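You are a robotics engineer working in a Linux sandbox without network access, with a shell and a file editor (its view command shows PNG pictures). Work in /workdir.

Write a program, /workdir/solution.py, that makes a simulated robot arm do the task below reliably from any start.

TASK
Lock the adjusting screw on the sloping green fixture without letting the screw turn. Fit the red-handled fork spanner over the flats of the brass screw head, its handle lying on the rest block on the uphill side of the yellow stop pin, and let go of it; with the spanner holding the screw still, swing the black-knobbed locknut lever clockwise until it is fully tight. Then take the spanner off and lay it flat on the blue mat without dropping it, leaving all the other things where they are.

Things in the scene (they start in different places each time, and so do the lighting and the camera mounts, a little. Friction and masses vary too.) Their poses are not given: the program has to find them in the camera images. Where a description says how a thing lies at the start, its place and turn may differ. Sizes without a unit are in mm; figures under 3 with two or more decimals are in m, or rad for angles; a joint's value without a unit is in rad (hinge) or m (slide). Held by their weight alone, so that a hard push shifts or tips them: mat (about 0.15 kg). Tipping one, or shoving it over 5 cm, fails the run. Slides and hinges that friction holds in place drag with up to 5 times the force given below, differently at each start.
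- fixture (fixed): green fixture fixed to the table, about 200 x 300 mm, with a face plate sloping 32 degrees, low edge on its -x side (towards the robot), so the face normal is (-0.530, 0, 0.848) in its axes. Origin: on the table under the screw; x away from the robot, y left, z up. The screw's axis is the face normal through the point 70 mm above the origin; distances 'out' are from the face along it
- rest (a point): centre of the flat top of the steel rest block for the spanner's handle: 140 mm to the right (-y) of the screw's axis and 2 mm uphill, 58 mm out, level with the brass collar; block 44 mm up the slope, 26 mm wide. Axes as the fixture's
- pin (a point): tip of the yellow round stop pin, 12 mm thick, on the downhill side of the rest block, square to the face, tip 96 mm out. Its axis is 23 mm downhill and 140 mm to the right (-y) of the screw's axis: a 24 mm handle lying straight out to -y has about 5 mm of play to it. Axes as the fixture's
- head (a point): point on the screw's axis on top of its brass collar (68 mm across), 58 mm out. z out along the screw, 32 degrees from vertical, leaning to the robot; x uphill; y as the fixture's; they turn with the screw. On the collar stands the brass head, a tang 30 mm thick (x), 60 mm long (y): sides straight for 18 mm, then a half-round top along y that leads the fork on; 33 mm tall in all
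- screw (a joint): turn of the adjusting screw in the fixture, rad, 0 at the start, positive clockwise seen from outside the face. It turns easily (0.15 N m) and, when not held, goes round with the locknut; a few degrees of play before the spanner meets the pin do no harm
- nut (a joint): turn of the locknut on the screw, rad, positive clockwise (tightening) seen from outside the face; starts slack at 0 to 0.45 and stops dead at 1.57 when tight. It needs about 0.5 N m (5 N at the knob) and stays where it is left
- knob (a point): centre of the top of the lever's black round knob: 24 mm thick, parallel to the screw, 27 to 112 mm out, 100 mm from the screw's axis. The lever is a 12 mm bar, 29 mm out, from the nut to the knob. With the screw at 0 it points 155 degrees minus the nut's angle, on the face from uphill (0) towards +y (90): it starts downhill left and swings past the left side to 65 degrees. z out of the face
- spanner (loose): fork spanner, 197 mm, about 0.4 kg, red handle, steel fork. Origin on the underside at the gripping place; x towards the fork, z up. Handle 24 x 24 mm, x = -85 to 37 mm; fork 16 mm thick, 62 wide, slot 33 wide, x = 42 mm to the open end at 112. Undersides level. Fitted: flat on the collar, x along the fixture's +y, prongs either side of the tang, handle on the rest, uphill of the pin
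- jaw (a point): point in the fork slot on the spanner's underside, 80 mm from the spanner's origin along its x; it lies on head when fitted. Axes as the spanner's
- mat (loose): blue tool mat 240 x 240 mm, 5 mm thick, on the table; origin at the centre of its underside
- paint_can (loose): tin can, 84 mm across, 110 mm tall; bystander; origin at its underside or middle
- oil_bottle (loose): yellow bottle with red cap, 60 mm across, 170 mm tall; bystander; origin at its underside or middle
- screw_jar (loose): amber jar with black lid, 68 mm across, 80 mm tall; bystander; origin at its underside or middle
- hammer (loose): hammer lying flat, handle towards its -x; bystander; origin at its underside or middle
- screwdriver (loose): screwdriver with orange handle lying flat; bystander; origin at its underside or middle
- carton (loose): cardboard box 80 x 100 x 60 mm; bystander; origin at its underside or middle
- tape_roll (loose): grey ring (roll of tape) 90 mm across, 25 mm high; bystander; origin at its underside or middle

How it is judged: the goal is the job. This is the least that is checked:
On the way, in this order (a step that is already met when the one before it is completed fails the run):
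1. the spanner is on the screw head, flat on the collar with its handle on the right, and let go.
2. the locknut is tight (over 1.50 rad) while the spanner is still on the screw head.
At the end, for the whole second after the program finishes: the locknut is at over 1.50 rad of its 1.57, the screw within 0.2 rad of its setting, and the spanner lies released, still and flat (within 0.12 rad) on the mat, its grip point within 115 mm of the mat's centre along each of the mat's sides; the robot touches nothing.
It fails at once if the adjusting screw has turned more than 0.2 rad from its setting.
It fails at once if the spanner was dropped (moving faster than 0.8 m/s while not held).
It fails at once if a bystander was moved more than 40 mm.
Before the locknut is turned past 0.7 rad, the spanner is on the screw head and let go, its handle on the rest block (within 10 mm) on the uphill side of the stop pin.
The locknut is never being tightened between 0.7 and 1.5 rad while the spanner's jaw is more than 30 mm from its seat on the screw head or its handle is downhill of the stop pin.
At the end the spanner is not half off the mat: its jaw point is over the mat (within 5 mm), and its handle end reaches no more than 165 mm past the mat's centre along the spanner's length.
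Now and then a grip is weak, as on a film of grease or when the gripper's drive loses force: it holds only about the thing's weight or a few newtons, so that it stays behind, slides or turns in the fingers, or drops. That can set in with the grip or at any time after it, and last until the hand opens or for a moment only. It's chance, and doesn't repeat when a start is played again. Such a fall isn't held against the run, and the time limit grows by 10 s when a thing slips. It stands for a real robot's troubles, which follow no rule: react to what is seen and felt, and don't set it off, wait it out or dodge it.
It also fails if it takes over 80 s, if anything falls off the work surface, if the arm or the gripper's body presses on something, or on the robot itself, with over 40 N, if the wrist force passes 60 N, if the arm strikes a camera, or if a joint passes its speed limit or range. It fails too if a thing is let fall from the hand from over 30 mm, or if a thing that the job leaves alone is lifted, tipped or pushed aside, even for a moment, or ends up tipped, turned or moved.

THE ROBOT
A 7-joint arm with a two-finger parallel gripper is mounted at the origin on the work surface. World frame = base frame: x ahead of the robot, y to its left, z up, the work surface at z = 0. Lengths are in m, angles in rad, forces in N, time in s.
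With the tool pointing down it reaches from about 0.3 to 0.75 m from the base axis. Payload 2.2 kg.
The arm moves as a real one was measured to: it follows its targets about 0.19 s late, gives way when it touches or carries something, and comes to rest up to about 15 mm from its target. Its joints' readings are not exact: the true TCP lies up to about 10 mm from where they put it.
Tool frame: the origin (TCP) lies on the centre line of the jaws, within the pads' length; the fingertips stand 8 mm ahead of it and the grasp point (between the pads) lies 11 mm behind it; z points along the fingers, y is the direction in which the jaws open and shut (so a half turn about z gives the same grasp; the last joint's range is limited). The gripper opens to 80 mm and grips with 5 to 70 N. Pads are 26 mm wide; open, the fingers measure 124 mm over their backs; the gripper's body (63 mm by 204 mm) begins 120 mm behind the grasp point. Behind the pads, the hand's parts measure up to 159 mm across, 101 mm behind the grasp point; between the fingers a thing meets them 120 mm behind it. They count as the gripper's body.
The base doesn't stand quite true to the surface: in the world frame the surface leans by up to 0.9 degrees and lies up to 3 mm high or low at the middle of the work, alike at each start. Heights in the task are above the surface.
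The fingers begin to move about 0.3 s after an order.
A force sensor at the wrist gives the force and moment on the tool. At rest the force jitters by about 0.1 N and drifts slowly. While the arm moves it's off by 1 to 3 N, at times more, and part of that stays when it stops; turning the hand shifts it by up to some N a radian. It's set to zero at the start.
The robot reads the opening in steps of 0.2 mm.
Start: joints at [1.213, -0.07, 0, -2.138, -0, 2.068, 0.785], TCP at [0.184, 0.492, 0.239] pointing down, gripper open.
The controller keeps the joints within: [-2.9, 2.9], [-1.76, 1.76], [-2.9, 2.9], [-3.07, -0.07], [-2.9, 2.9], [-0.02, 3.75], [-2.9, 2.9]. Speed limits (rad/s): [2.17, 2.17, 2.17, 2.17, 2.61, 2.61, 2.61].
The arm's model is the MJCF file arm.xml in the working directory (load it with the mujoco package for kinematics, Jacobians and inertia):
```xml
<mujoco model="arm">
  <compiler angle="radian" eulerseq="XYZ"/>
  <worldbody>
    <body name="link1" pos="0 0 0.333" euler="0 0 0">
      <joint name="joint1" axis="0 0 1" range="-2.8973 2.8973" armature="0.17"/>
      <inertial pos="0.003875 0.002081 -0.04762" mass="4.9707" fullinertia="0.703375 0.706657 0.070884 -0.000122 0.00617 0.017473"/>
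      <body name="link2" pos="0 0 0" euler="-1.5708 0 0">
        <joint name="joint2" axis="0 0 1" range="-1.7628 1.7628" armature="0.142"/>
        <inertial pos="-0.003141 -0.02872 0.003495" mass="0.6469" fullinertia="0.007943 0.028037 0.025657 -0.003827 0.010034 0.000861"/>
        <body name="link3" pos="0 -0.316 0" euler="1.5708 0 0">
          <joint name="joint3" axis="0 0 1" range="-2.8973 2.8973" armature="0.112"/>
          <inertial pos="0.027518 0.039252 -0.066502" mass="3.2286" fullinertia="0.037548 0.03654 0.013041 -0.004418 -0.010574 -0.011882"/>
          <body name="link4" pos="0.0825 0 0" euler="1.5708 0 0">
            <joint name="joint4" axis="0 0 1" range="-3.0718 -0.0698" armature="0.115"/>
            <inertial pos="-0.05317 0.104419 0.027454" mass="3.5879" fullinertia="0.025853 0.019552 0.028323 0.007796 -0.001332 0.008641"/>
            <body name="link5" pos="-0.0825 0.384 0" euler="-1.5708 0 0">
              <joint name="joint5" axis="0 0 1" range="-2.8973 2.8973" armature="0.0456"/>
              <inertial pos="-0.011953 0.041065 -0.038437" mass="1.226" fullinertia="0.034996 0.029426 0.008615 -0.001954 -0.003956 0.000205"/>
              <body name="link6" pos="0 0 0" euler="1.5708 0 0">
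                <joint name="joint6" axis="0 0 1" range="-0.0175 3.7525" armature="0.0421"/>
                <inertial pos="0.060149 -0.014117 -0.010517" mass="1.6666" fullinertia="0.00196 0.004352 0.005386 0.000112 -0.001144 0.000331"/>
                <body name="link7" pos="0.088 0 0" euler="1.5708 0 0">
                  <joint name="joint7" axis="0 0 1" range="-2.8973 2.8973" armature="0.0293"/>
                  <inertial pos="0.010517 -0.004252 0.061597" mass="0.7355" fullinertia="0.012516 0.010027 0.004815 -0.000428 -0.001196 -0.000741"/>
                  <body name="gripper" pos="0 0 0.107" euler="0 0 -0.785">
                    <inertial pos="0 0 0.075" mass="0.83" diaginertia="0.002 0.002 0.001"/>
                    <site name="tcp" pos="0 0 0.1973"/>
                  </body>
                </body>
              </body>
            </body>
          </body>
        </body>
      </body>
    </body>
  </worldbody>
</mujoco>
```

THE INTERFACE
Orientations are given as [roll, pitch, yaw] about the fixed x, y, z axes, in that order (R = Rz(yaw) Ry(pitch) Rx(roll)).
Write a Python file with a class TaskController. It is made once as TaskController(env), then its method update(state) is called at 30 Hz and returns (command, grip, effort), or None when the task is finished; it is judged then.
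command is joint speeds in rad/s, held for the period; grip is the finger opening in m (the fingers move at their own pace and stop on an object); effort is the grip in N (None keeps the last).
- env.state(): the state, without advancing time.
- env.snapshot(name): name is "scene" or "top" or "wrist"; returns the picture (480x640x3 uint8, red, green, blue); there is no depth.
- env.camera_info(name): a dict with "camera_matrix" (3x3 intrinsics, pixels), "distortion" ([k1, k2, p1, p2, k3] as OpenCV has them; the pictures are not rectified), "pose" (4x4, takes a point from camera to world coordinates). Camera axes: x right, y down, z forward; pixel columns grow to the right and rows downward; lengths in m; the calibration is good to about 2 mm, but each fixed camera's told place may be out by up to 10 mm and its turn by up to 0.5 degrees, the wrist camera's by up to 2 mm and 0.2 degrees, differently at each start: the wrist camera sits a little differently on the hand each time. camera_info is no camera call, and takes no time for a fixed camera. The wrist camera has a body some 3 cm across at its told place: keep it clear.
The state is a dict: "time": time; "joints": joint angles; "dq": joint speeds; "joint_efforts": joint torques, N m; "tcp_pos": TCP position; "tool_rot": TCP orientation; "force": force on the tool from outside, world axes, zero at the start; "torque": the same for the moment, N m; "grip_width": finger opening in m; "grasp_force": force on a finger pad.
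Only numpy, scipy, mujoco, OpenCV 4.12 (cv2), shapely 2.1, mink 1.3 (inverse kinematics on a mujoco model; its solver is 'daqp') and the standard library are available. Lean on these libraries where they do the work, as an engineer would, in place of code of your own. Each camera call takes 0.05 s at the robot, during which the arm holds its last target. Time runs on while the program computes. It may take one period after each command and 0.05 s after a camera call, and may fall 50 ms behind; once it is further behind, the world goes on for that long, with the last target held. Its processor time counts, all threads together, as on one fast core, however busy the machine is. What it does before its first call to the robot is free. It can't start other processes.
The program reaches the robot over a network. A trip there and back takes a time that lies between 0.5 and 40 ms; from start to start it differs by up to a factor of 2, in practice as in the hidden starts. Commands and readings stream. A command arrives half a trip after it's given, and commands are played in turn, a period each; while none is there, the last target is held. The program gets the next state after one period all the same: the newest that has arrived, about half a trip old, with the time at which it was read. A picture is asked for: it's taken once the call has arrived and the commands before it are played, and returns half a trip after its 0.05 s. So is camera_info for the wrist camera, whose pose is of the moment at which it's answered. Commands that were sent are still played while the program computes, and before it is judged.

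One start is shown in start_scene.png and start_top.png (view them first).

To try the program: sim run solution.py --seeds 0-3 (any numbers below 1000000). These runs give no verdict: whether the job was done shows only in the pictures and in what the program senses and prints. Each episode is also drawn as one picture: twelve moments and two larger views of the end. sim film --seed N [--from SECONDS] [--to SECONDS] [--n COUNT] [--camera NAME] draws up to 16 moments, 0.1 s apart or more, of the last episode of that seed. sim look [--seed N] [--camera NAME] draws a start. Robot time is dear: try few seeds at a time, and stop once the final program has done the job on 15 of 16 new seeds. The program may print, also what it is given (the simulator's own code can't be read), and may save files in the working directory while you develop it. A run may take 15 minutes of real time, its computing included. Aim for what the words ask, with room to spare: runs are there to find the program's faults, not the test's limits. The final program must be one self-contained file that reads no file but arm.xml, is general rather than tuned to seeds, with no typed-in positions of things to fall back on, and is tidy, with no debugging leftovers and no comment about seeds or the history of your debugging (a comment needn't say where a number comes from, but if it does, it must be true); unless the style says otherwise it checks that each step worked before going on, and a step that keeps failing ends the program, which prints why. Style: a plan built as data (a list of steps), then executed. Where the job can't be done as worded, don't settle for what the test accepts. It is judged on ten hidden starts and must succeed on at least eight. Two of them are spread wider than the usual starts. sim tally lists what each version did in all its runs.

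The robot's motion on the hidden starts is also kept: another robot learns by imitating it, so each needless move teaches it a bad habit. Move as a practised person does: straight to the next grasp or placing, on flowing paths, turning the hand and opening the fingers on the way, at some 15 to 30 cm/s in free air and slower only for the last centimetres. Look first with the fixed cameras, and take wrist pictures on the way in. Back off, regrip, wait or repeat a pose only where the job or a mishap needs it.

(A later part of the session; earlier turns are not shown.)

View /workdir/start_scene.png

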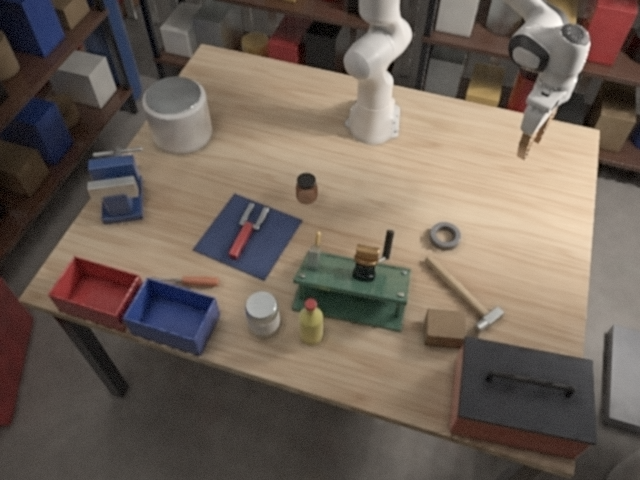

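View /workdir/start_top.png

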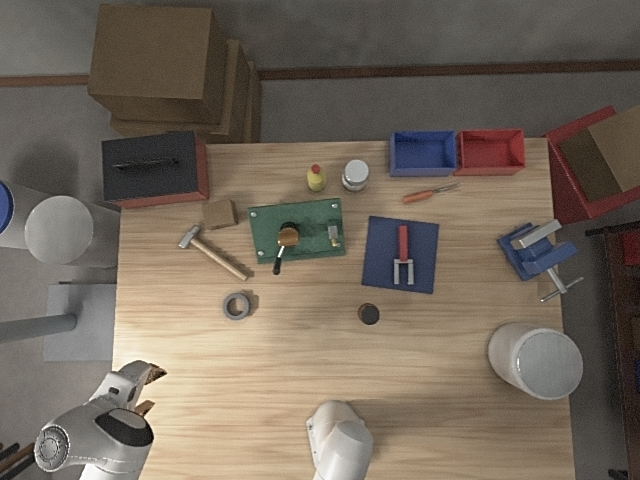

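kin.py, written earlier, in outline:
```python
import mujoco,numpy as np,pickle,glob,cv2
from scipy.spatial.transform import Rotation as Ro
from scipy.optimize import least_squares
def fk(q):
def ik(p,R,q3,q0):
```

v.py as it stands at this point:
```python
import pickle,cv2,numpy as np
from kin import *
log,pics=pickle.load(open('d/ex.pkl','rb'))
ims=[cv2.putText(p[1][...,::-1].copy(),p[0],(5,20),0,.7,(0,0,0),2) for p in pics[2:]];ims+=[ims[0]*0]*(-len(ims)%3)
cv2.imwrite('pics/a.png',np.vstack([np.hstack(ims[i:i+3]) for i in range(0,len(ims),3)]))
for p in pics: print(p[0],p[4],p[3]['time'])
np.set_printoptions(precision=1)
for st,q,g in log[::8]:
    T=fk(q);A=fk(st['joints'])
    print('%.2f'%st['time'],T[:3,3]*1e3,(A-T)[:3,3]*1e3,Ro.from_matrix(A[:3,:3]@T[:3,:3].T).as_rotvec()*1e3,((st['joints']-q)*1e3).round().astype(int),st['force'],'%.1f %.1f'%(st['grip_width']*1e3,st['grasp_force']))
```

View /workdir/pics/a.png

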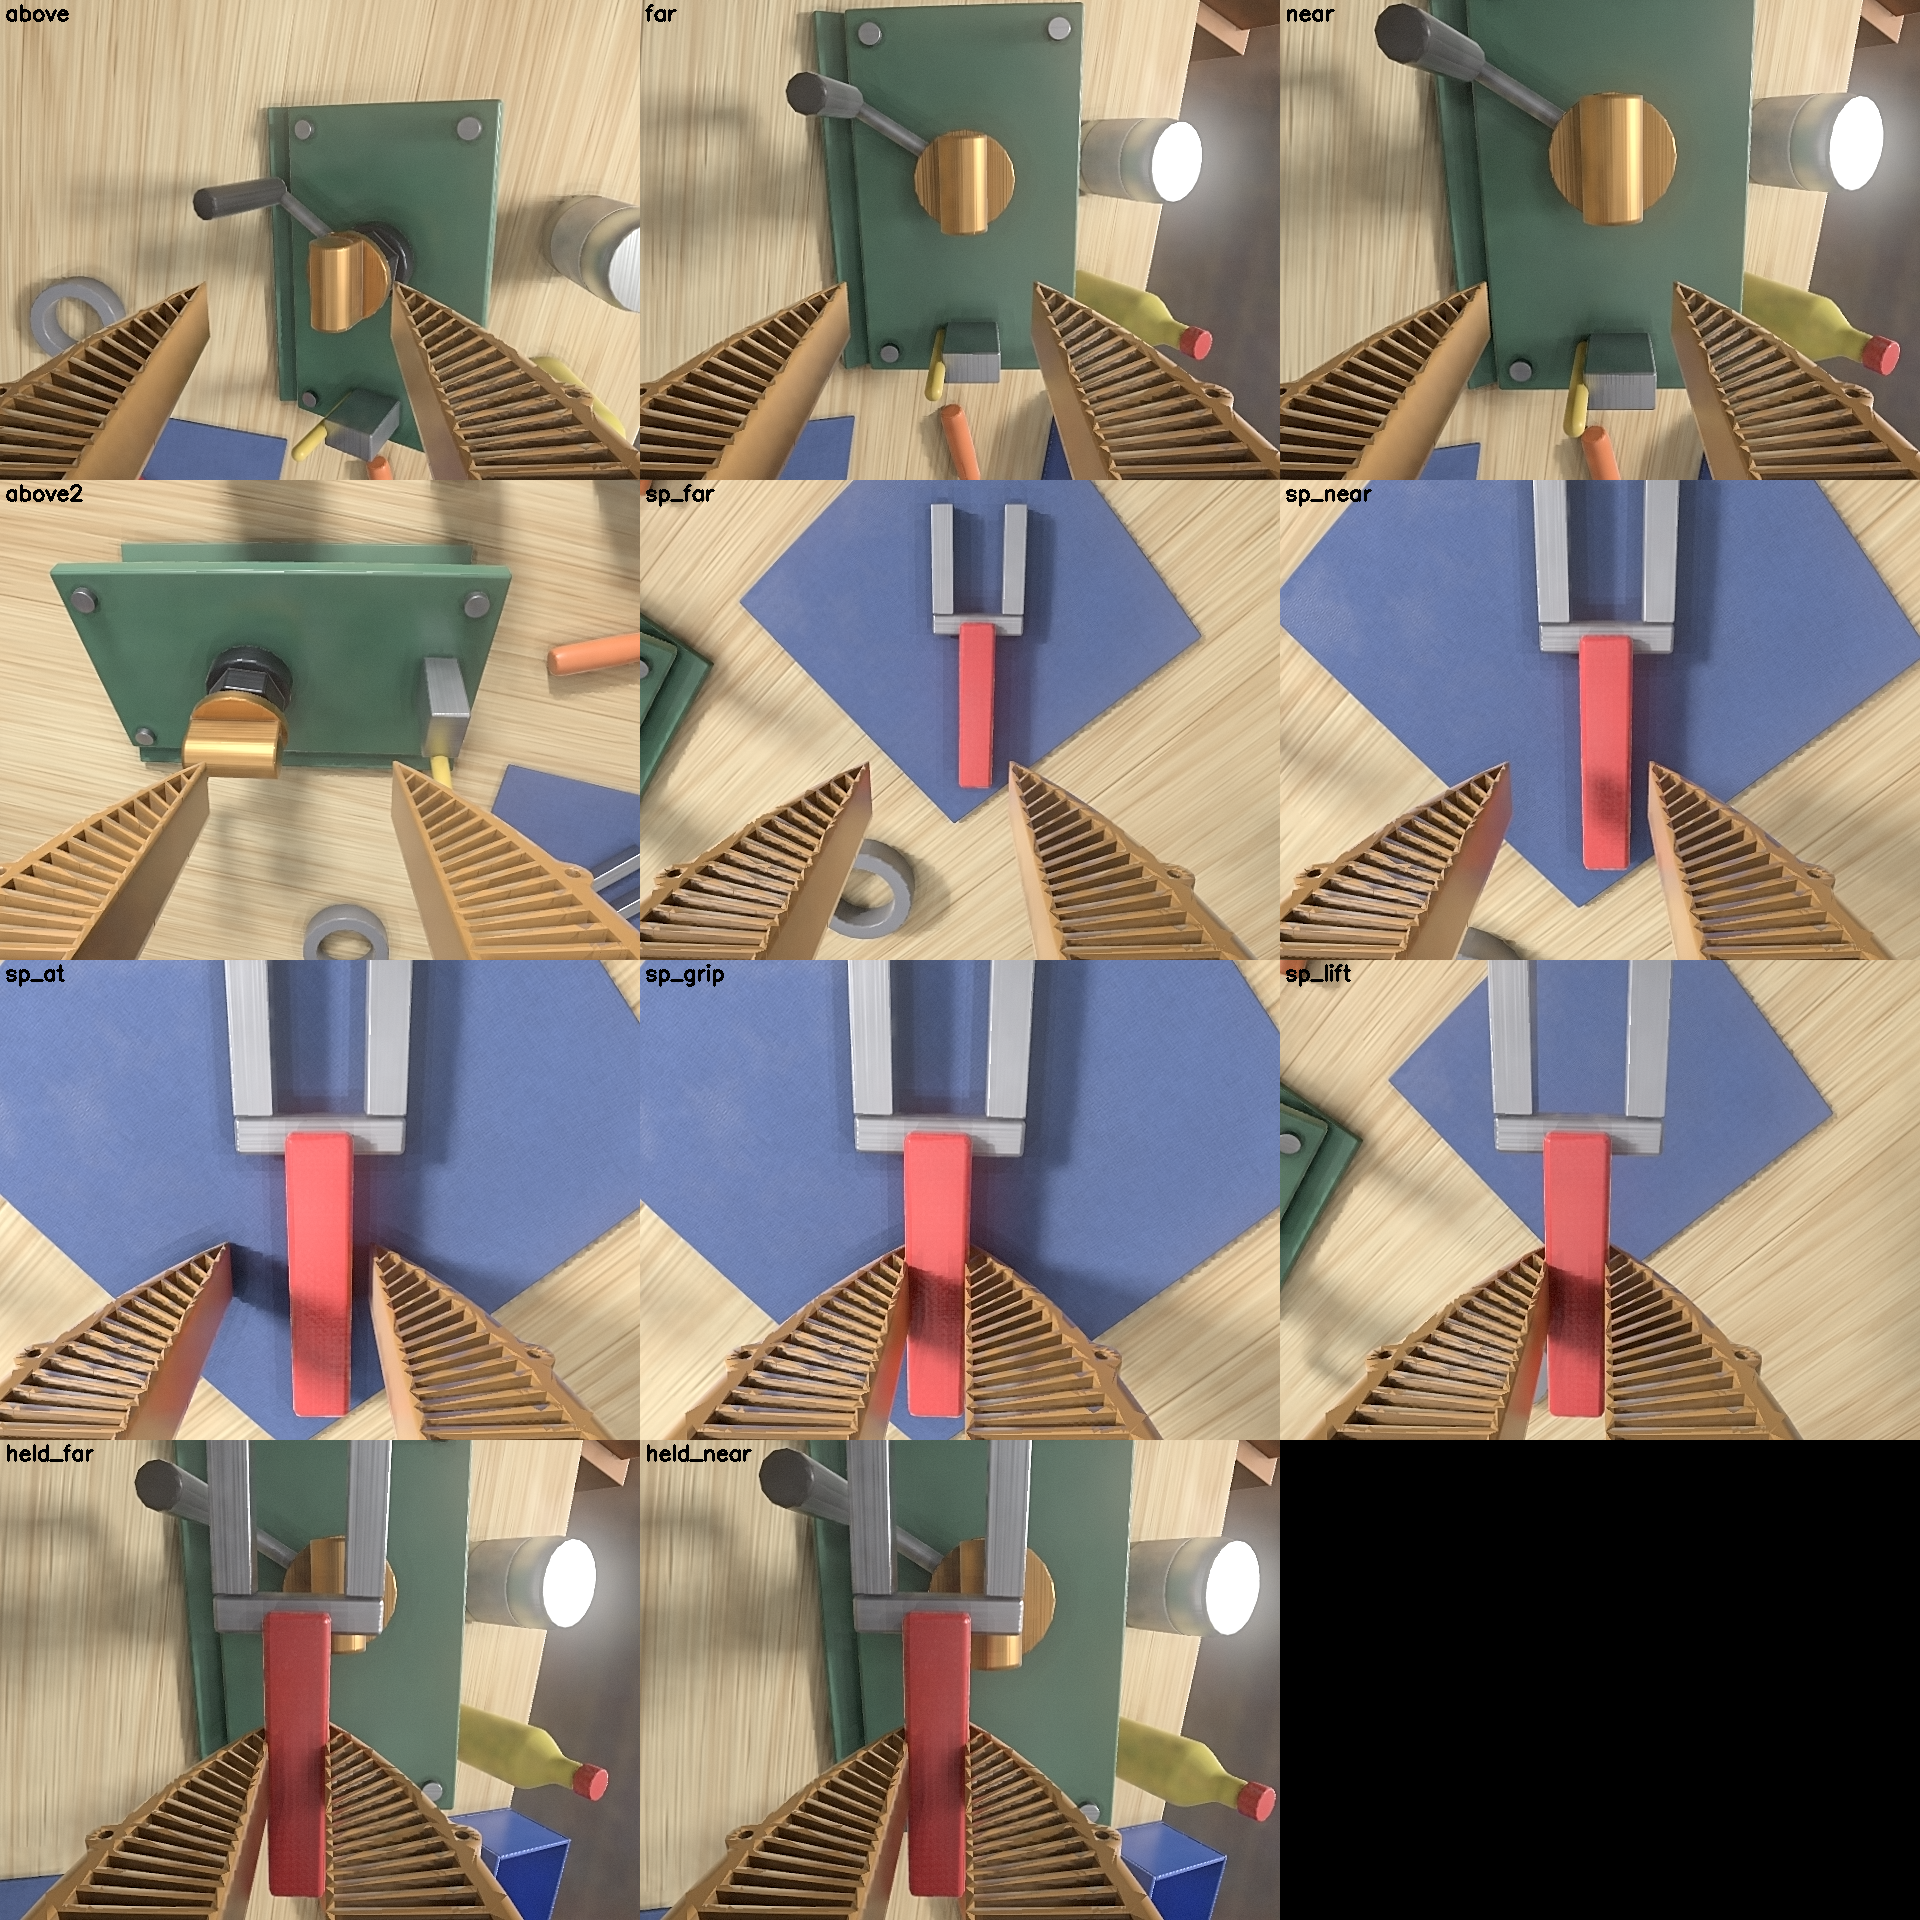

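```bash
cd /workdir; cp d/ex.pkl d/ex1.pkl; cat > ident.py <<'E'
from kin import *
log,pics=pickle.load(open('d/ex1.pkl','rb'))
t=np.array([l[0]['time'] for l in log]);Q=np.array([l[0]['joints'] for l in log]);V=np.array([l[0]['dq'] for l in log]);E=np.array([l[0]['joint_efforts'] for l in log]);C=np.array([l[1] for l in log])
print(np.diff(t)[:12]); i=np.searchsorted(t,13.1); print('noise',Q[i:i+10].std(0)*1e3,V[i:i+10].std(0)*1e3)
n=np.searchsorted(t,16.3);A=np.gradient(V,t,axis=0)
Js=[];T=[];G=[]
for i in range(n):
    d.qpos[:]=Q[i];d.qvel[:]=0;mujoco.mj_forward(m,d);g=d.qfrc_bias.copy();J=np.zeros((6,7));mujoco.mj_jacSite(m,d,J[:3],J[3:],0)
    d.qvel[:]=V[i];d.qacc[:]=A[i];mujoco.mj_inverse(m,d);T.append(d.qfrc_inverse-g);Js.append(J);G.append(g)
T=np.array(T);Js=np.array(Js);G=np.array(G)
for i in range(20,n,40): print('%.1f'%t[i],E[i]-G[i],T[i])
p0=np.r_[40,30,50,25,35,25,10, 4,6,5,5,3,2,1, 400,15,37,2, [.5]*7, .05]
def res(p,show=False):
    c=np.array([np.interp(t[:n]-p[-1],t,C[:,j]) for j in range(7)]).T
    K=np.diag(p[:7])+np.einsum('nij,i,nik->njk',Js,np.repeat(p[14:16],3),Js);D=np.diag(p[7:14])+np.einsum('nij,i,nik->njk',Js,np.repeat(p[16:18],3),Js)
    r=np.einsum('njk,nk->nj',K,c-Q[:n])-np.einsum('njk,nk->nj',D,V[:n])-p[18:25]*np.sign(V[:n])-T
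    k=abs(V[:n])>.03
    if show: print([r[k[:,j],j].std().round(3) for j in range(7) if k[:,j].any()]); [print('%.1f'%t[i],(r+p[18:25]*np.sign(V[:n]))[i],V[i]) for i in range(20,n,25)]
    return np.r_[r[k],(p/p0-1)[:18]*np.r_[[10]*7,[.3]*11]]
s=least_squares(res,p0,x_scale=p0,loss='soft_l1',f_scale=.2);print(s.x);res(s.x,True)
E
python ident.py
```

```text
[0.175 0.033 0.033 0.033 0.033 0.033 0.033 0.033 0.033 0.033 0.033 0.033]
noise [0.018 0.132 0.013 0.055 0.016 0.012 0.176] [0.228 1.323 0.399 0.633 0.632 0.738 1.702]
0.8 [-1.543 -2.812 -1.059 -0.314 -0.265 -0.151 -0.399] [-1.538 -1.198 -1.306 -0.028 -0.036 -0.033 -0.044]
2.1 [ 0.904  0.504  1.448  1.099 -0.148 -0.766 -0.311] [ 1.155  0.313  0.893 -0.262  0.023 -0.052  0.045]
3.6 [ 0.091  0.012  1.219  1.409 -0.074 -0.594 -0.44 ] [-0.001 -0.071 -0.004  0.055  0.001  0.009 -0.   ]
4.9 [ 0.086 -1.502  0.949  0.695  0.91   0.738 -0.326] [ 0.578  0.462  0.476  1.106 -0.117 -0.045  0.052]
6.3 [ 0.087  0.875  0.969 -0.692  1.134  0.779 -0.436] [-0.114  1.007 -0.119 -0.286  0.089 -0.008 -0.037]
7.7 [ 1.057 -0.186  1.064  1.303  1.071  0.727 -0.4  ] [-0.018  0.016 -0.018 -0.003  0.     0.001  0.   ]
9.1 [ 0.816  0.764  1.18   1.19  -1.12  -0.495  0.253] [ 0.007  0.717  0.03  -0.175  0.048 -0.019 -0.035]
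10.4 [ 1.079 -0.1    0.994  1.442 -1.078 -0.587  0.361] [ 0.002  0.047  0.008 -0.025  0.001 -0.002 -0.   ]
11.9 [-0.423 -2.225  0.027 -0.589 -1.085  0.642  0.373] [-0.252  0.117 -0.145 -0.18  -0.008 -0.036  0.   ]
13.2 [-0.234 -2.204  0.645 -0.607 -0.857  0.652  0.399] [ 0.003  0.001  0.004 -0.012 -0.    -0.002 -0.001]
14.7 [-0.066 -2.074  0.843  0.585 -0.815  0.802  0.305] [-0.004 -2.254 -0.009  1.203  0.023  0.098 -0.   ]
16.1 [ 0.034  1.52   0.817 -1.339 -0.812  0.629  0.332] [ 0.034  1.341  0.032 -0.666 -0.013 -0.063 -0.   ]
[39.44  22.412 50.     8.633  4.77   3.692  1.878  9.667  5.493  5.     2.815  1.005  0.555  0.38  48.32   0.782  6.167  0.285  0.317  0.558  0.402  0.289
  0.179  0.083  0.054  0.016]
[np.float64(0.233), np.float64(0.346), np.float64(0.018), np.float64(0.294), np.float64(0.033), np.float64(0.096), np.float64(0.036)]
0.8 [-0.287 -0.51   0.762 -0.553 -0.282 -0.225 -0.087] [-0.265 -0.105 -0.008 -0.138 -0.     0.001 -0.404]
1.6 [-0.054 -0.443 -0.32   1.296 -0.355  0.171 -0.051] [-0.935 -0.021 -0.003 -0.001  0.001 -0.004 -1.336]
2.5 [-0.831  0.53  -0.34   0.316 -0.006 -0.004 -0.022] [-0.167  0.236 -0.001  0.271  0.    -0.058 -0.289]
3.3 [-0.496  0.147  0.66   0.332 -0.005 -0.08  -0.039] [ 0.    -0.    -0.    -0.001 -0.001  0.    -0.001]
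4.2 [-0.357 -0.99   0.961 -0.113  0.183  0.135 -0.083] [-0.181 -0.363  0.    -0.665  0.053  0.79  -0.221]
5.1 [-0.639 -0.78   0.317 -0.583  0.155  0.093 -0.07 ] [-0.005 -0.123  0.001 -0.192  0.267  0.18  -0.275]
6.0 [-0.366 -0.731  0.621 -0.089  0.158  0.118 -0.064] [ 0.    -0.    -0.001  0.001  0.    -0.    -0.   ]
6.8 [ 0.113  0.448  0.303  0.014  0.113  0.187 -0.053] [ 0.056  0.419  0.     0.18   0.469  0.184 -0.451]
7.7 [ 0.364  0.048  0.362  0.377  0.164  0.16  -0.061] [ 0. -0. -0. -0. -0. -0. -0.]
8.6 [ 0.055  0.591  0.637  0.116 -0.195 -0.127  0.105] [-0.106  0.016 -0.001  0.297 -0.949 -0.547  1.762]
9.4 [ 0.175  0.066  0.229  0.679 -0.174  0.038 -0.016] [ 0.052  0.363  0.     0.664 -0.139 -0.659  1.212]
10.3 [ 0.119  0.174  0.019  0.349 -0.158 -0.067  0.062] [-0.     0.    -0.     0.005  0.001 -0.006  0.006]
11.2 [-0.393 -0.964  0.574 -0.528 -0.337 -0.183  0.059] [-0.04  -0.001 -0.006 -0.007 -0.011  0.001  0.125]
12.1 [-0.42  -0.861 -0.487 -0.172 -0.449  0.004  0.002] [-0.566 -0.241 -0.003 -0.461  0.001  0.22   0.284]
12.9 [-0.754 -0.641  0.132 -0.3   -0.151  0.071  0.053] [-0.    -0.005  0.    -0.009  0.     0.007  0.04 ]
13.8 [-0.461 -0.523  0.381 -0.269 -0.143  0.112  0.057] [-0.    -0.001  0.001 -0.002 -0.     0.004  0.001]
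14.7 [-0.39   1.092  0.462 -0.971 -0.138  0.032  0.054] [ 0.001  0.273 -0.    -0.013  0.001  0.25  -0.   ]
15.6 [-0.38  -0.282  0.458  0.158 -0.111  0.146  0.053] [-0.    -0.    -0.     0.001  0.    -0.     0.   ]
```

```bash
cd /workdir; cat > ident2.py <<'E'
exec(open('ident.py').read().split("for i in range(20,n,40)")[0])
p0=np.r_[40,30,50,25,35,25,10, 4,6,5,5,3,2,1, 400,15,37,2, [.1]*7, .05]
def res(p):
    c=np.array([np.interp(t[:n]-p[-1],t,C[:,j]) for j in range(7)]).T
    K=np.diag(p[:7])+np.einsum('nij,i,nik->njk',Js,np.repeat(p[14:16],3),Js);D=np.diag(p[7:14])+np.einsum('nij,i,nik->njk',Js,np.repeat(p[16:18],3),Js)
    return (np.einsum('njk,nk->nj',K,c-Q[:n])-np.einsum('njk,nk->nj',D,V[:n])+p[18:25]-(E[:n]-G)).ravel()
s=least_squares(res,p0,x_scale=p0,loss='soft_l1',f_scale=.1);print(s.x,res(s.x).reshape(-1,7).std(0))
F=E[:n]-G-T
for j in range(7):
    k=abs(V[:n,j])>.02
    if k.sum()>5:
        X=np.c_[np.sign(V[:n,j]),V[:n,j],np.ones(n)][k];c=np.linalg.lstsq(X,F[k,j])[0];print(j,c,(X@c-F[k,j]).std())
# simple per joint: err = a*sign(v)+tau*v+b*acc
for dl in (0,.033,.066):
  print(dl)
  c=np.array([np.interp(t[:n]-dl,t,C[:,j]) for j in range(7)]).T
  for j in range(7):
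    k=abs(V[:n,j])>.02
    if k.sum()>5:
        X=np.c_[np.sign(V[:n,j]),V[:n,j],A[:n,j],np.ones(n)][k];y=(c-Q[:n])[k,j];w=np.linalg.lstsq(X,y)[0];print(j,w,(X@w-y).std().round(4))
E
python ident2.py
```

```text
[0.175 0.033 0.033 0.033 0.033 0.033 0.033 0.033 0.033 0.033 0.033 0.033]
noise [0.018 0.132 0.013 0.055 0.016 0.012 0.176] [0.228 1.323 0.399 0.633 0.632 0.738 1.702]
[ 73.359  48.218  22.996  30.441  33.432  26.33   13.401   8.973   9.332 -41.526   6.329   3.862   2.694   1.669 150.858   3.093  14.901   0.604   0.662
  -0.229   0.729   0.177  -0.031   0.031  -0.039   0.119] [0.257 0.255 0.332 0.371 0.073 0.127 0.084]
0 [ 0.776 -0.433  0.347] 0.16033259933276264
1 [ 1.026  0.08  -0.965] 0.18567607600624708
2 [ 0.619 -5.88   0.619] 0.018557667567228167
3 [ 0.936 -0.112  0.459] 0.07840655103088434
4 [ 1.094  0.093 -0.065] 0.05124318508365595
5 [ 0.678 -0.101  0.066] 0.06668766392101841
6 [ 0.396 -0.026 -0.014] 0.03055463313029234
0
0 [ 0.009  0.223  0.026 -0.004] 0.0035
1 [ 0.029  0.259  0.04  -0.012] 0.0126
2 [-0.001  0.391  0.003 -0.001] 0.0018
3 [0.022 0.283 0.036 0.001] 0.0144
4 [0.038 0.212 0.021 0.001] 0.0081
5 [ 0.028  0.23   0.025 -0.002] 0.0073
6 [0.03  0.24  0.024 0.007] 0.0101
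0.033
0 [ 0.009  0.193  0.02  -0.004] 0.003
1 [ 0.026  0.247  0.033 -0.013] 0.0111
2 [-0.001  0.391  0.003 -0.001] 0.0018
3 [0.021 0.259 0.028 0.   ] 0.0128
4 [0.035 0.19  0.015 0.001] 0.0059
5 [ 0.027  0.202  0.018 -0.002] 0.0066
6 [0.029 0.211 0.017 0.007] 0.0085
0.066
0 [ 0.009  0.162  0.014 -0.003] 0.0029
1 [ 0.023  0.232  0.026 -0.013] 0.0099
2 [-0.001  0.391  0.003 -0.001] 0.0018
3 [0.02  0.233 0.021 0.   ] 0.0116
4 [0.032 0.166 0.01  0.001] 0.0043
5 [ 0.026  0.173  0.013 -0.001] 0.0064
6 [0.028 0.18  0.011 0.007] 0.0075
```

```bash
cd /workdir; mkdir -p src; cat > src/0_head.py <<'E'
"""Lock an adjusting screw: hold it with a fork spanner, tighten its locknut, put the spanner away.

Things are found by fitting the outlines of simple solid models to the pictures: roughly with the
top camera, then finely with the wrist camera on the way in. The job is the list PLAN at the end of
the file. Each of its steps is a generator that yields one joint-speed command per period.
"""
from collections import deque, namedtuple
from dataclasses import dataclass

import cv2
import mink
import mujoco
import numpy as np
from scipy.optimize import approx_fprime
from scipy.spatial.transform import Rotation

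cv2.setNumThreads(1)

PERIOD = 1 / 30
UP = np.array([0.0, 0.0, 1.0])


# ---------------------------------------------------------------------------------------------
# Frames (4x4 matrices) and the shapes of the things
# ---------------------------------------------------------------------------------------------

def shift(x=0.0, y=0.0, z=0.0):
    frame = np.eye(4)
    frame[:3, 3] = x, y, z
    return frame


def turn(x=0.0, y=0.0, z=0.0):
    """Frame turned by the rotation vector (x, y, z)."""
    frame = np.eye(4)
    frame[:3, :3] = cv2.Rodrigues(np.array([x, y, z], float))[0]
    return frame


def relative(base, frame):
    return np.linalg.solve(base, frame)


def transform(frame, points):
    return points @ frame[:3, :3].T + frame[:3, 3]


def heading(frame):
    return np.arctan2(frame[1, 0], frame[0, 0])


def tilt(frame):
    return np.arccos(np.clip(frame[2, 2], -1, 1))


def wrap(angle):
    return (angle + np.pi) % (2 * np.pi) - np.pi


def box(xs, ys, zs):
    """Corners of a box given by its extents in mm."""
    return np.array([(x, y, z) for x in xs for y in ys for z in zs]) / 1000


def cylinder(radius, zs, x=0, y=0):
    """Rim points of an upright cylinder, sizes in mm."""
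    angles = np.linspace(0, 2 * np.pi, 24, endpoint=False)
    return np.array([(x + radius * np.cos(a), y + radius * np.sin(a), z)
                     for z in zs for a in angles]) / 1000


def placed(frame, parts):
    return [(colour, transform(frame, points)) for colour, points in parts]


# The face frame lies on the face plate at the screw's axis: x uphill, y left, z out.
SLOPE = np.radians(32)
FACE = shift(z=0.070) @ turn(y=-SLOPE)
COLLAR_OUT = 0.058
KNOB_RADIUS = 0.100
LEVER_SLACK = np.radians(155)
LEVER_TIGHT = np.radians(65)
JAW = 0.080
HANDLE_MIDDLE = -0.024
SPANNER_MIDDLE = 0.0135
MAT_SIDE = 0.240
MAT_TOP = 0.005

# A model is a list of convex parts, (colour, corner points), listed from the lowest upwards.
# Parts without a colour only hide what lies behind them.
BASE = [("green", box((-90, 90), (-170, 130), (0, 10)))]
PLATE = [("green", box((-100, 100), (-170, 130), (-12, 0))),
         (None, cylinder(36, (0, 40))),
         (None, box((-20, 24), (-153, -127), (0, 58))),
         (None, cylinder(6, (0, 96), -23, -140))]
LEVER = [(None, box((0, 100), (-6, 6), (23, 35)))]
KNOB = [("black", cylinder(12, (27, 112), 100))]
HEAD = [("brass", cylinder(34, (52, 58))),
        ("brass", np.vstack([box((-15, 15), (-30, 30), (58,)),
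                             cylinder(15, (-30, 30), 0, 76)[:, [0, 2, 1]]]))]
SPANNER = [("steel", box((42, 112), (16.5, 31), (0, 16))),
           ("steel", box((42, 112), (-31, -16.5), (0, 16))),
           ("steel", box((28, 42), (-31, 31), (0, 16))),
           ("red", box((-85, 37), (-12, 12), (0, 24)))]
MAT = [("blue", box((-120, 120), (-120, 120), (0, 5)))]


def fixture_model(frame, lever, screw=0.0):
    """The fixture with its lever and screw at these angles (anticlockwise from uphill)."""
    face = frame @ FACE
    arm = face @ turn(z=lever)
    return (placed(frame, BASE) + placed(face, PLATE) + placed(arm, LEVER)
            + placed(face @ turn(z=screw), HEAD) + placed(arm, KNOB))


def finger_model(tool, opening):
    inner = 500 * opening - 2
    wedge = np.vstack([box((-13, 13), (inner, inner + 7), (11,)),
                       box((-18, 18), (inner, inner + 36), (-85,))])
    return placed(tool, [(None, wedge), (None, wedge * (1, -1, 1))])


E
cat > src/1_vision.py <<'E'
# ---------------------------------------------------------------------------------------------
# Vision
# ---------------------------------------------------------------------------------------------

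def has_colour(pixels, colour):
    """Classify RGB pixels by the ratios of their channels, which shading leaves alone."""
    logs = np.log(pixels.astype(np.float32) + 4)
    rg, gb = logs[..., 0] - logs[..., 1], logs[..., 1] - logs[..., 2]
    if colour == "green":
        return (rg < -0.1) & (gb > 0)
    if colour == "blue":
        return (rg + gb < -0.2) & (gb < -0.14)
    if colour == "red":
        return (rg > 0.33) & (gb < 0.4 * rg)
    if colour == "brass":
        return (gb > 0.25) & (rg > 0) & (rg < 1.2 * gb)
    grey = (rg > -0.09) & (rg < 0.15) & (gb > -0.14) & (gb < 0.13)
    return grey & (pixels[..., 1] < 130) if colour == "black" else grey


Fit = namedtuple("Fit", "frame angles support")


class View:
    """A rectified picture with its camera's pose and the robot's parts that are in the way."""

    def __init__(self, image, matrix, pose, obstacles=()):
        self.image = cv2.GaussianBlur(image, (0, 0), 0.8)
        self.matrix, self.pose, self.obstacles = matrix, pose, list(obstacles)

    def project(self, points):
        rays = (points - self.pose[:3, 3]) @ self.pose[:3, :3]
        return rays[:, :2] / np.maximum(rays[:, 2:], 0.01) @ self.matrix[:2, :2].T + self.matrix[:2, 2]

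    def on_level(self, pixels, height):
        """Points at this height that are seen at these pixels."""
        rays = np.c_[pixels, np.ones(len(pixels))] @ np.linalg.inv(self.matrix).T @ self.pose[:3, :3].T
        return self.pose[:3, 3] + rays * (height - self.pose[2, 3]) / rays[:, 2:]

    def colours_at(self, points):
        return cv2.remap(self.image, np.float32(self.project(points))[None], None, cv2.INTER_LINEAR)[0]

    def blobs(self, colour):
        """Pixels of each patch of a colour, the largest first."""
        _, labels, stats, _ = cv2.connectedComponentsWithStats(np.uint8(has_colour(self.image, colour)))
        for label in 1 + np.argsort(-stats[1:, cv2.CC_STAT_AREA]):
            x, y, width, height, area = stats[label]
            if area > 60:
                yield np.argwhere(labels[y:y + height, x:x + width] == label)[:, ::-1] + (x, y)

    def _outline(self, points):
        pixels = self.project(points)
        order = cv2.convexHull(np.float32(pixels), returnPoints=False)[:, 0]
        return order, pixels[order]

    def _clear_area(self, obstacles):
        clear = np.ones(self.image.shape[:2], np.uint8)
        for _, points in self.obstacles + list(obstacles):
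            cv2.fillConvexPoly(clear, np.int32(self._outline(points)[1].round()), 0)
        return cv2.erode(clear, np.ones((9, 9), np.uint8), borderValue=0)

    def _silhouette(self, parts, clear):
        """Points on the model's visible outline: their weights on its corners, normals, colours."""
        owner = np.zeros(self.image.shape[:2], np.uint8)
        corners = np.eye(sum(len(points) for _, points in parts))
        samples, first = [], 0
        for number, (colour, points) in enumerate(parts, 1):
            order, hull = self._outline(points)
            cv2.fillConvexPoly(owner, np.int32(hull.round()), number)
            if colour:
                sides = np.roll(hull, -1, axis=0) - hull
                lengths = np.linalg.norm(sides, axis=1) + 1e-9
                ends = np.cumsum(lengths)
                along = np.arange(1.0, ends[-1], max(3.0, ends[-1] / 160))
                side = np.searchsorted(ends, along)
                rest = ((ends[side] - along) / lengths[side])[:, None]
                weights = (rest * corners[first + order[side]]
                           + (1 - rest) * corners[first + np.roll(order, -1)[side]])
                normals = sides[side, ::-1] * (1, -1) / lengths[side, None]
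                samples.append((weights, normals, np.full(len(side), number)))
            first += len(points)
        weights, normals, numbers = map(np.concatenate, zip(*samples))
        pixels = self.project(weights @ np.vstack([points for _, points in parts]))

        def read(chart, offset):
            return cv2.remap(chart, np.float32(pixels + offset * normals)[None], None, cv2.INTER_NEAREST)[0]

        colours = np.array(["ground"] + [colour or "" for colour, _ in parts])
        beside = read(owner, 2.5)
        visible = ((read(owner, -1.5) == numbers) & (beside < numbers) & (read(clear, 0) > 0)
                   & (colours[beside] != colours[numbers]))
        return weights[visible], normals[visible], colours[numbers[visible]]

    def _edges(self, pixels, normals, colours, clear, reach):
        """How far along each normal the part's colour ends in the picture, and if it does."""
        offsets = np.arange(-reach - 3, reach + 4)
        grid = np.float32(pixels[:, None] + offsets[:, None] * normals[:, None])
        profiles = cv2.remap(self.image, grid, None, cv2.INTER_LINEAR).astype(np.float32)
        inside = np.zeros(grid.shape[:2], np.float32)
        for colour in set(colours):
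            inside[colours == colour] = has_colour(profiles[colours == colour], colour)
        ending = cv2.filter2D(inside, -1, np.float32([[1, 1, 1, 1, 0, -1, -1, -1, -1]]) / 4)
        ending *= (ending > 0.4) * cv2.remap(clear, grid, None, cv2.INTER_NEAREST)
        contrast = np.linalg.norm(np.gradient(profiles, axis=1), axis=2)
        merit = (ending * contrast * np.exp(-0.5 * (offsets / reach) ** 2))[:, 3:-3]
        around = merit.argmax(axis=1)[:, None] + np.arange(1, 6)
        peak = np.take_along_axis(contrast, around, axis=1) ** 4 + 1e-9
        return (offsets[around] * peak).sum(axis=1) / peak.sum(axis=1), merit.max(axis=1) > 1.5

    def fit(self, model, frame, spread, reaches, angles=(), obstacles=()):
        """Move model(frame, *angles) until its outline lies on the picture's edges.

        spread is the doubt in the guess: shifts and turns in its own axes, then the angles.
        reaches are the search distances in pixels, one for each round.
        The support returned is the share of the visible outline that found its edge.
        """
        spread = np.array(spread)
        clear = self._clear_area(obstacles)

        def state(change):
            step = change * spread
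            return frame @ shift(*step[:3]) @ turn(*step[3:6]), *(np.array(angles) + step[6:])

        def corners(change):
            return np.vstack([points for _, points in model(*state(change))])

        change = np.zeros(len(spread))
        for reach in reaches:
            weights, normals, colours = self._silhouette(model(*state(change)), clear)
            if len(weights) < 20:
                return Fit(frame, angles, 0.0)
            gaps, found = self._edges(self.project(weights @ corners(change)), normals, colours, clear, reach)
            slopes = approx_fprime(
                change, lambda c: (self.project(weights @ corners(c)) * normals).sum(axis=1), 1e-3)
            wanted, misses = gaps + slopes @ change, gaps
            for scale in np.geomspace(reach, max(0.8, reach / 8), 6):
                trusted = slopes.T * found / (1 + (misses / scale) ** 2) ** 2 / 6
                change = np.linalg.solve(trusted @ slopes + np.eye(len(change)), trusted @ wanted)
                misses = wanted - slopes @ change
        fitted, *fitted_angles = state(change)
        return Fit(fitted, fitted_angles, np.mean(found & (abs(misses) < 2)))


E
cat > dims.py <<'E'
exec(open('src/0_head.py').read()+open('src/1_vision.py').read())
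import pickle
np.set_printoptions(precision=1,suppress=True,linewidth=160)
log,pics=pickle.load(open('d/ex1.pkl','rb'))
V={p[0]:View(cv2.undistort(p[1],p[2]['camera_matrix'],p[2]['distortion']),p[2]['camera_matrix'],p[2]['pose']) for p in pics}
ims=[cv2.resize(cv2.undistort(p[1],p[2]['camera_matrix'],p[2]['distortion'])[...,::-1],None,fx=1.5,fy=1.5,interpolation=cv2.INTER_CUBIC) for p in pics[2:6]]
F=shift(.597,.049)@turn(z=.187)
for im,p in zip(ims,pics[2:6]):
    for c,P in fixture_model(F,np.radians(148)):
        cv2.polylines(im,[np.int32(((V[p[0]]._outline(P)[1]+.5)*1.5-.5)*16)],True,(255,0,255),1,cv2.LINE_AA,4)
cv2.imwrite('pics/a.png',np.vstack([np.hstack(ims[:2]),np.hstack(ims[2:])]))
E
python dims.py
```

View /workdir/pics/a.png

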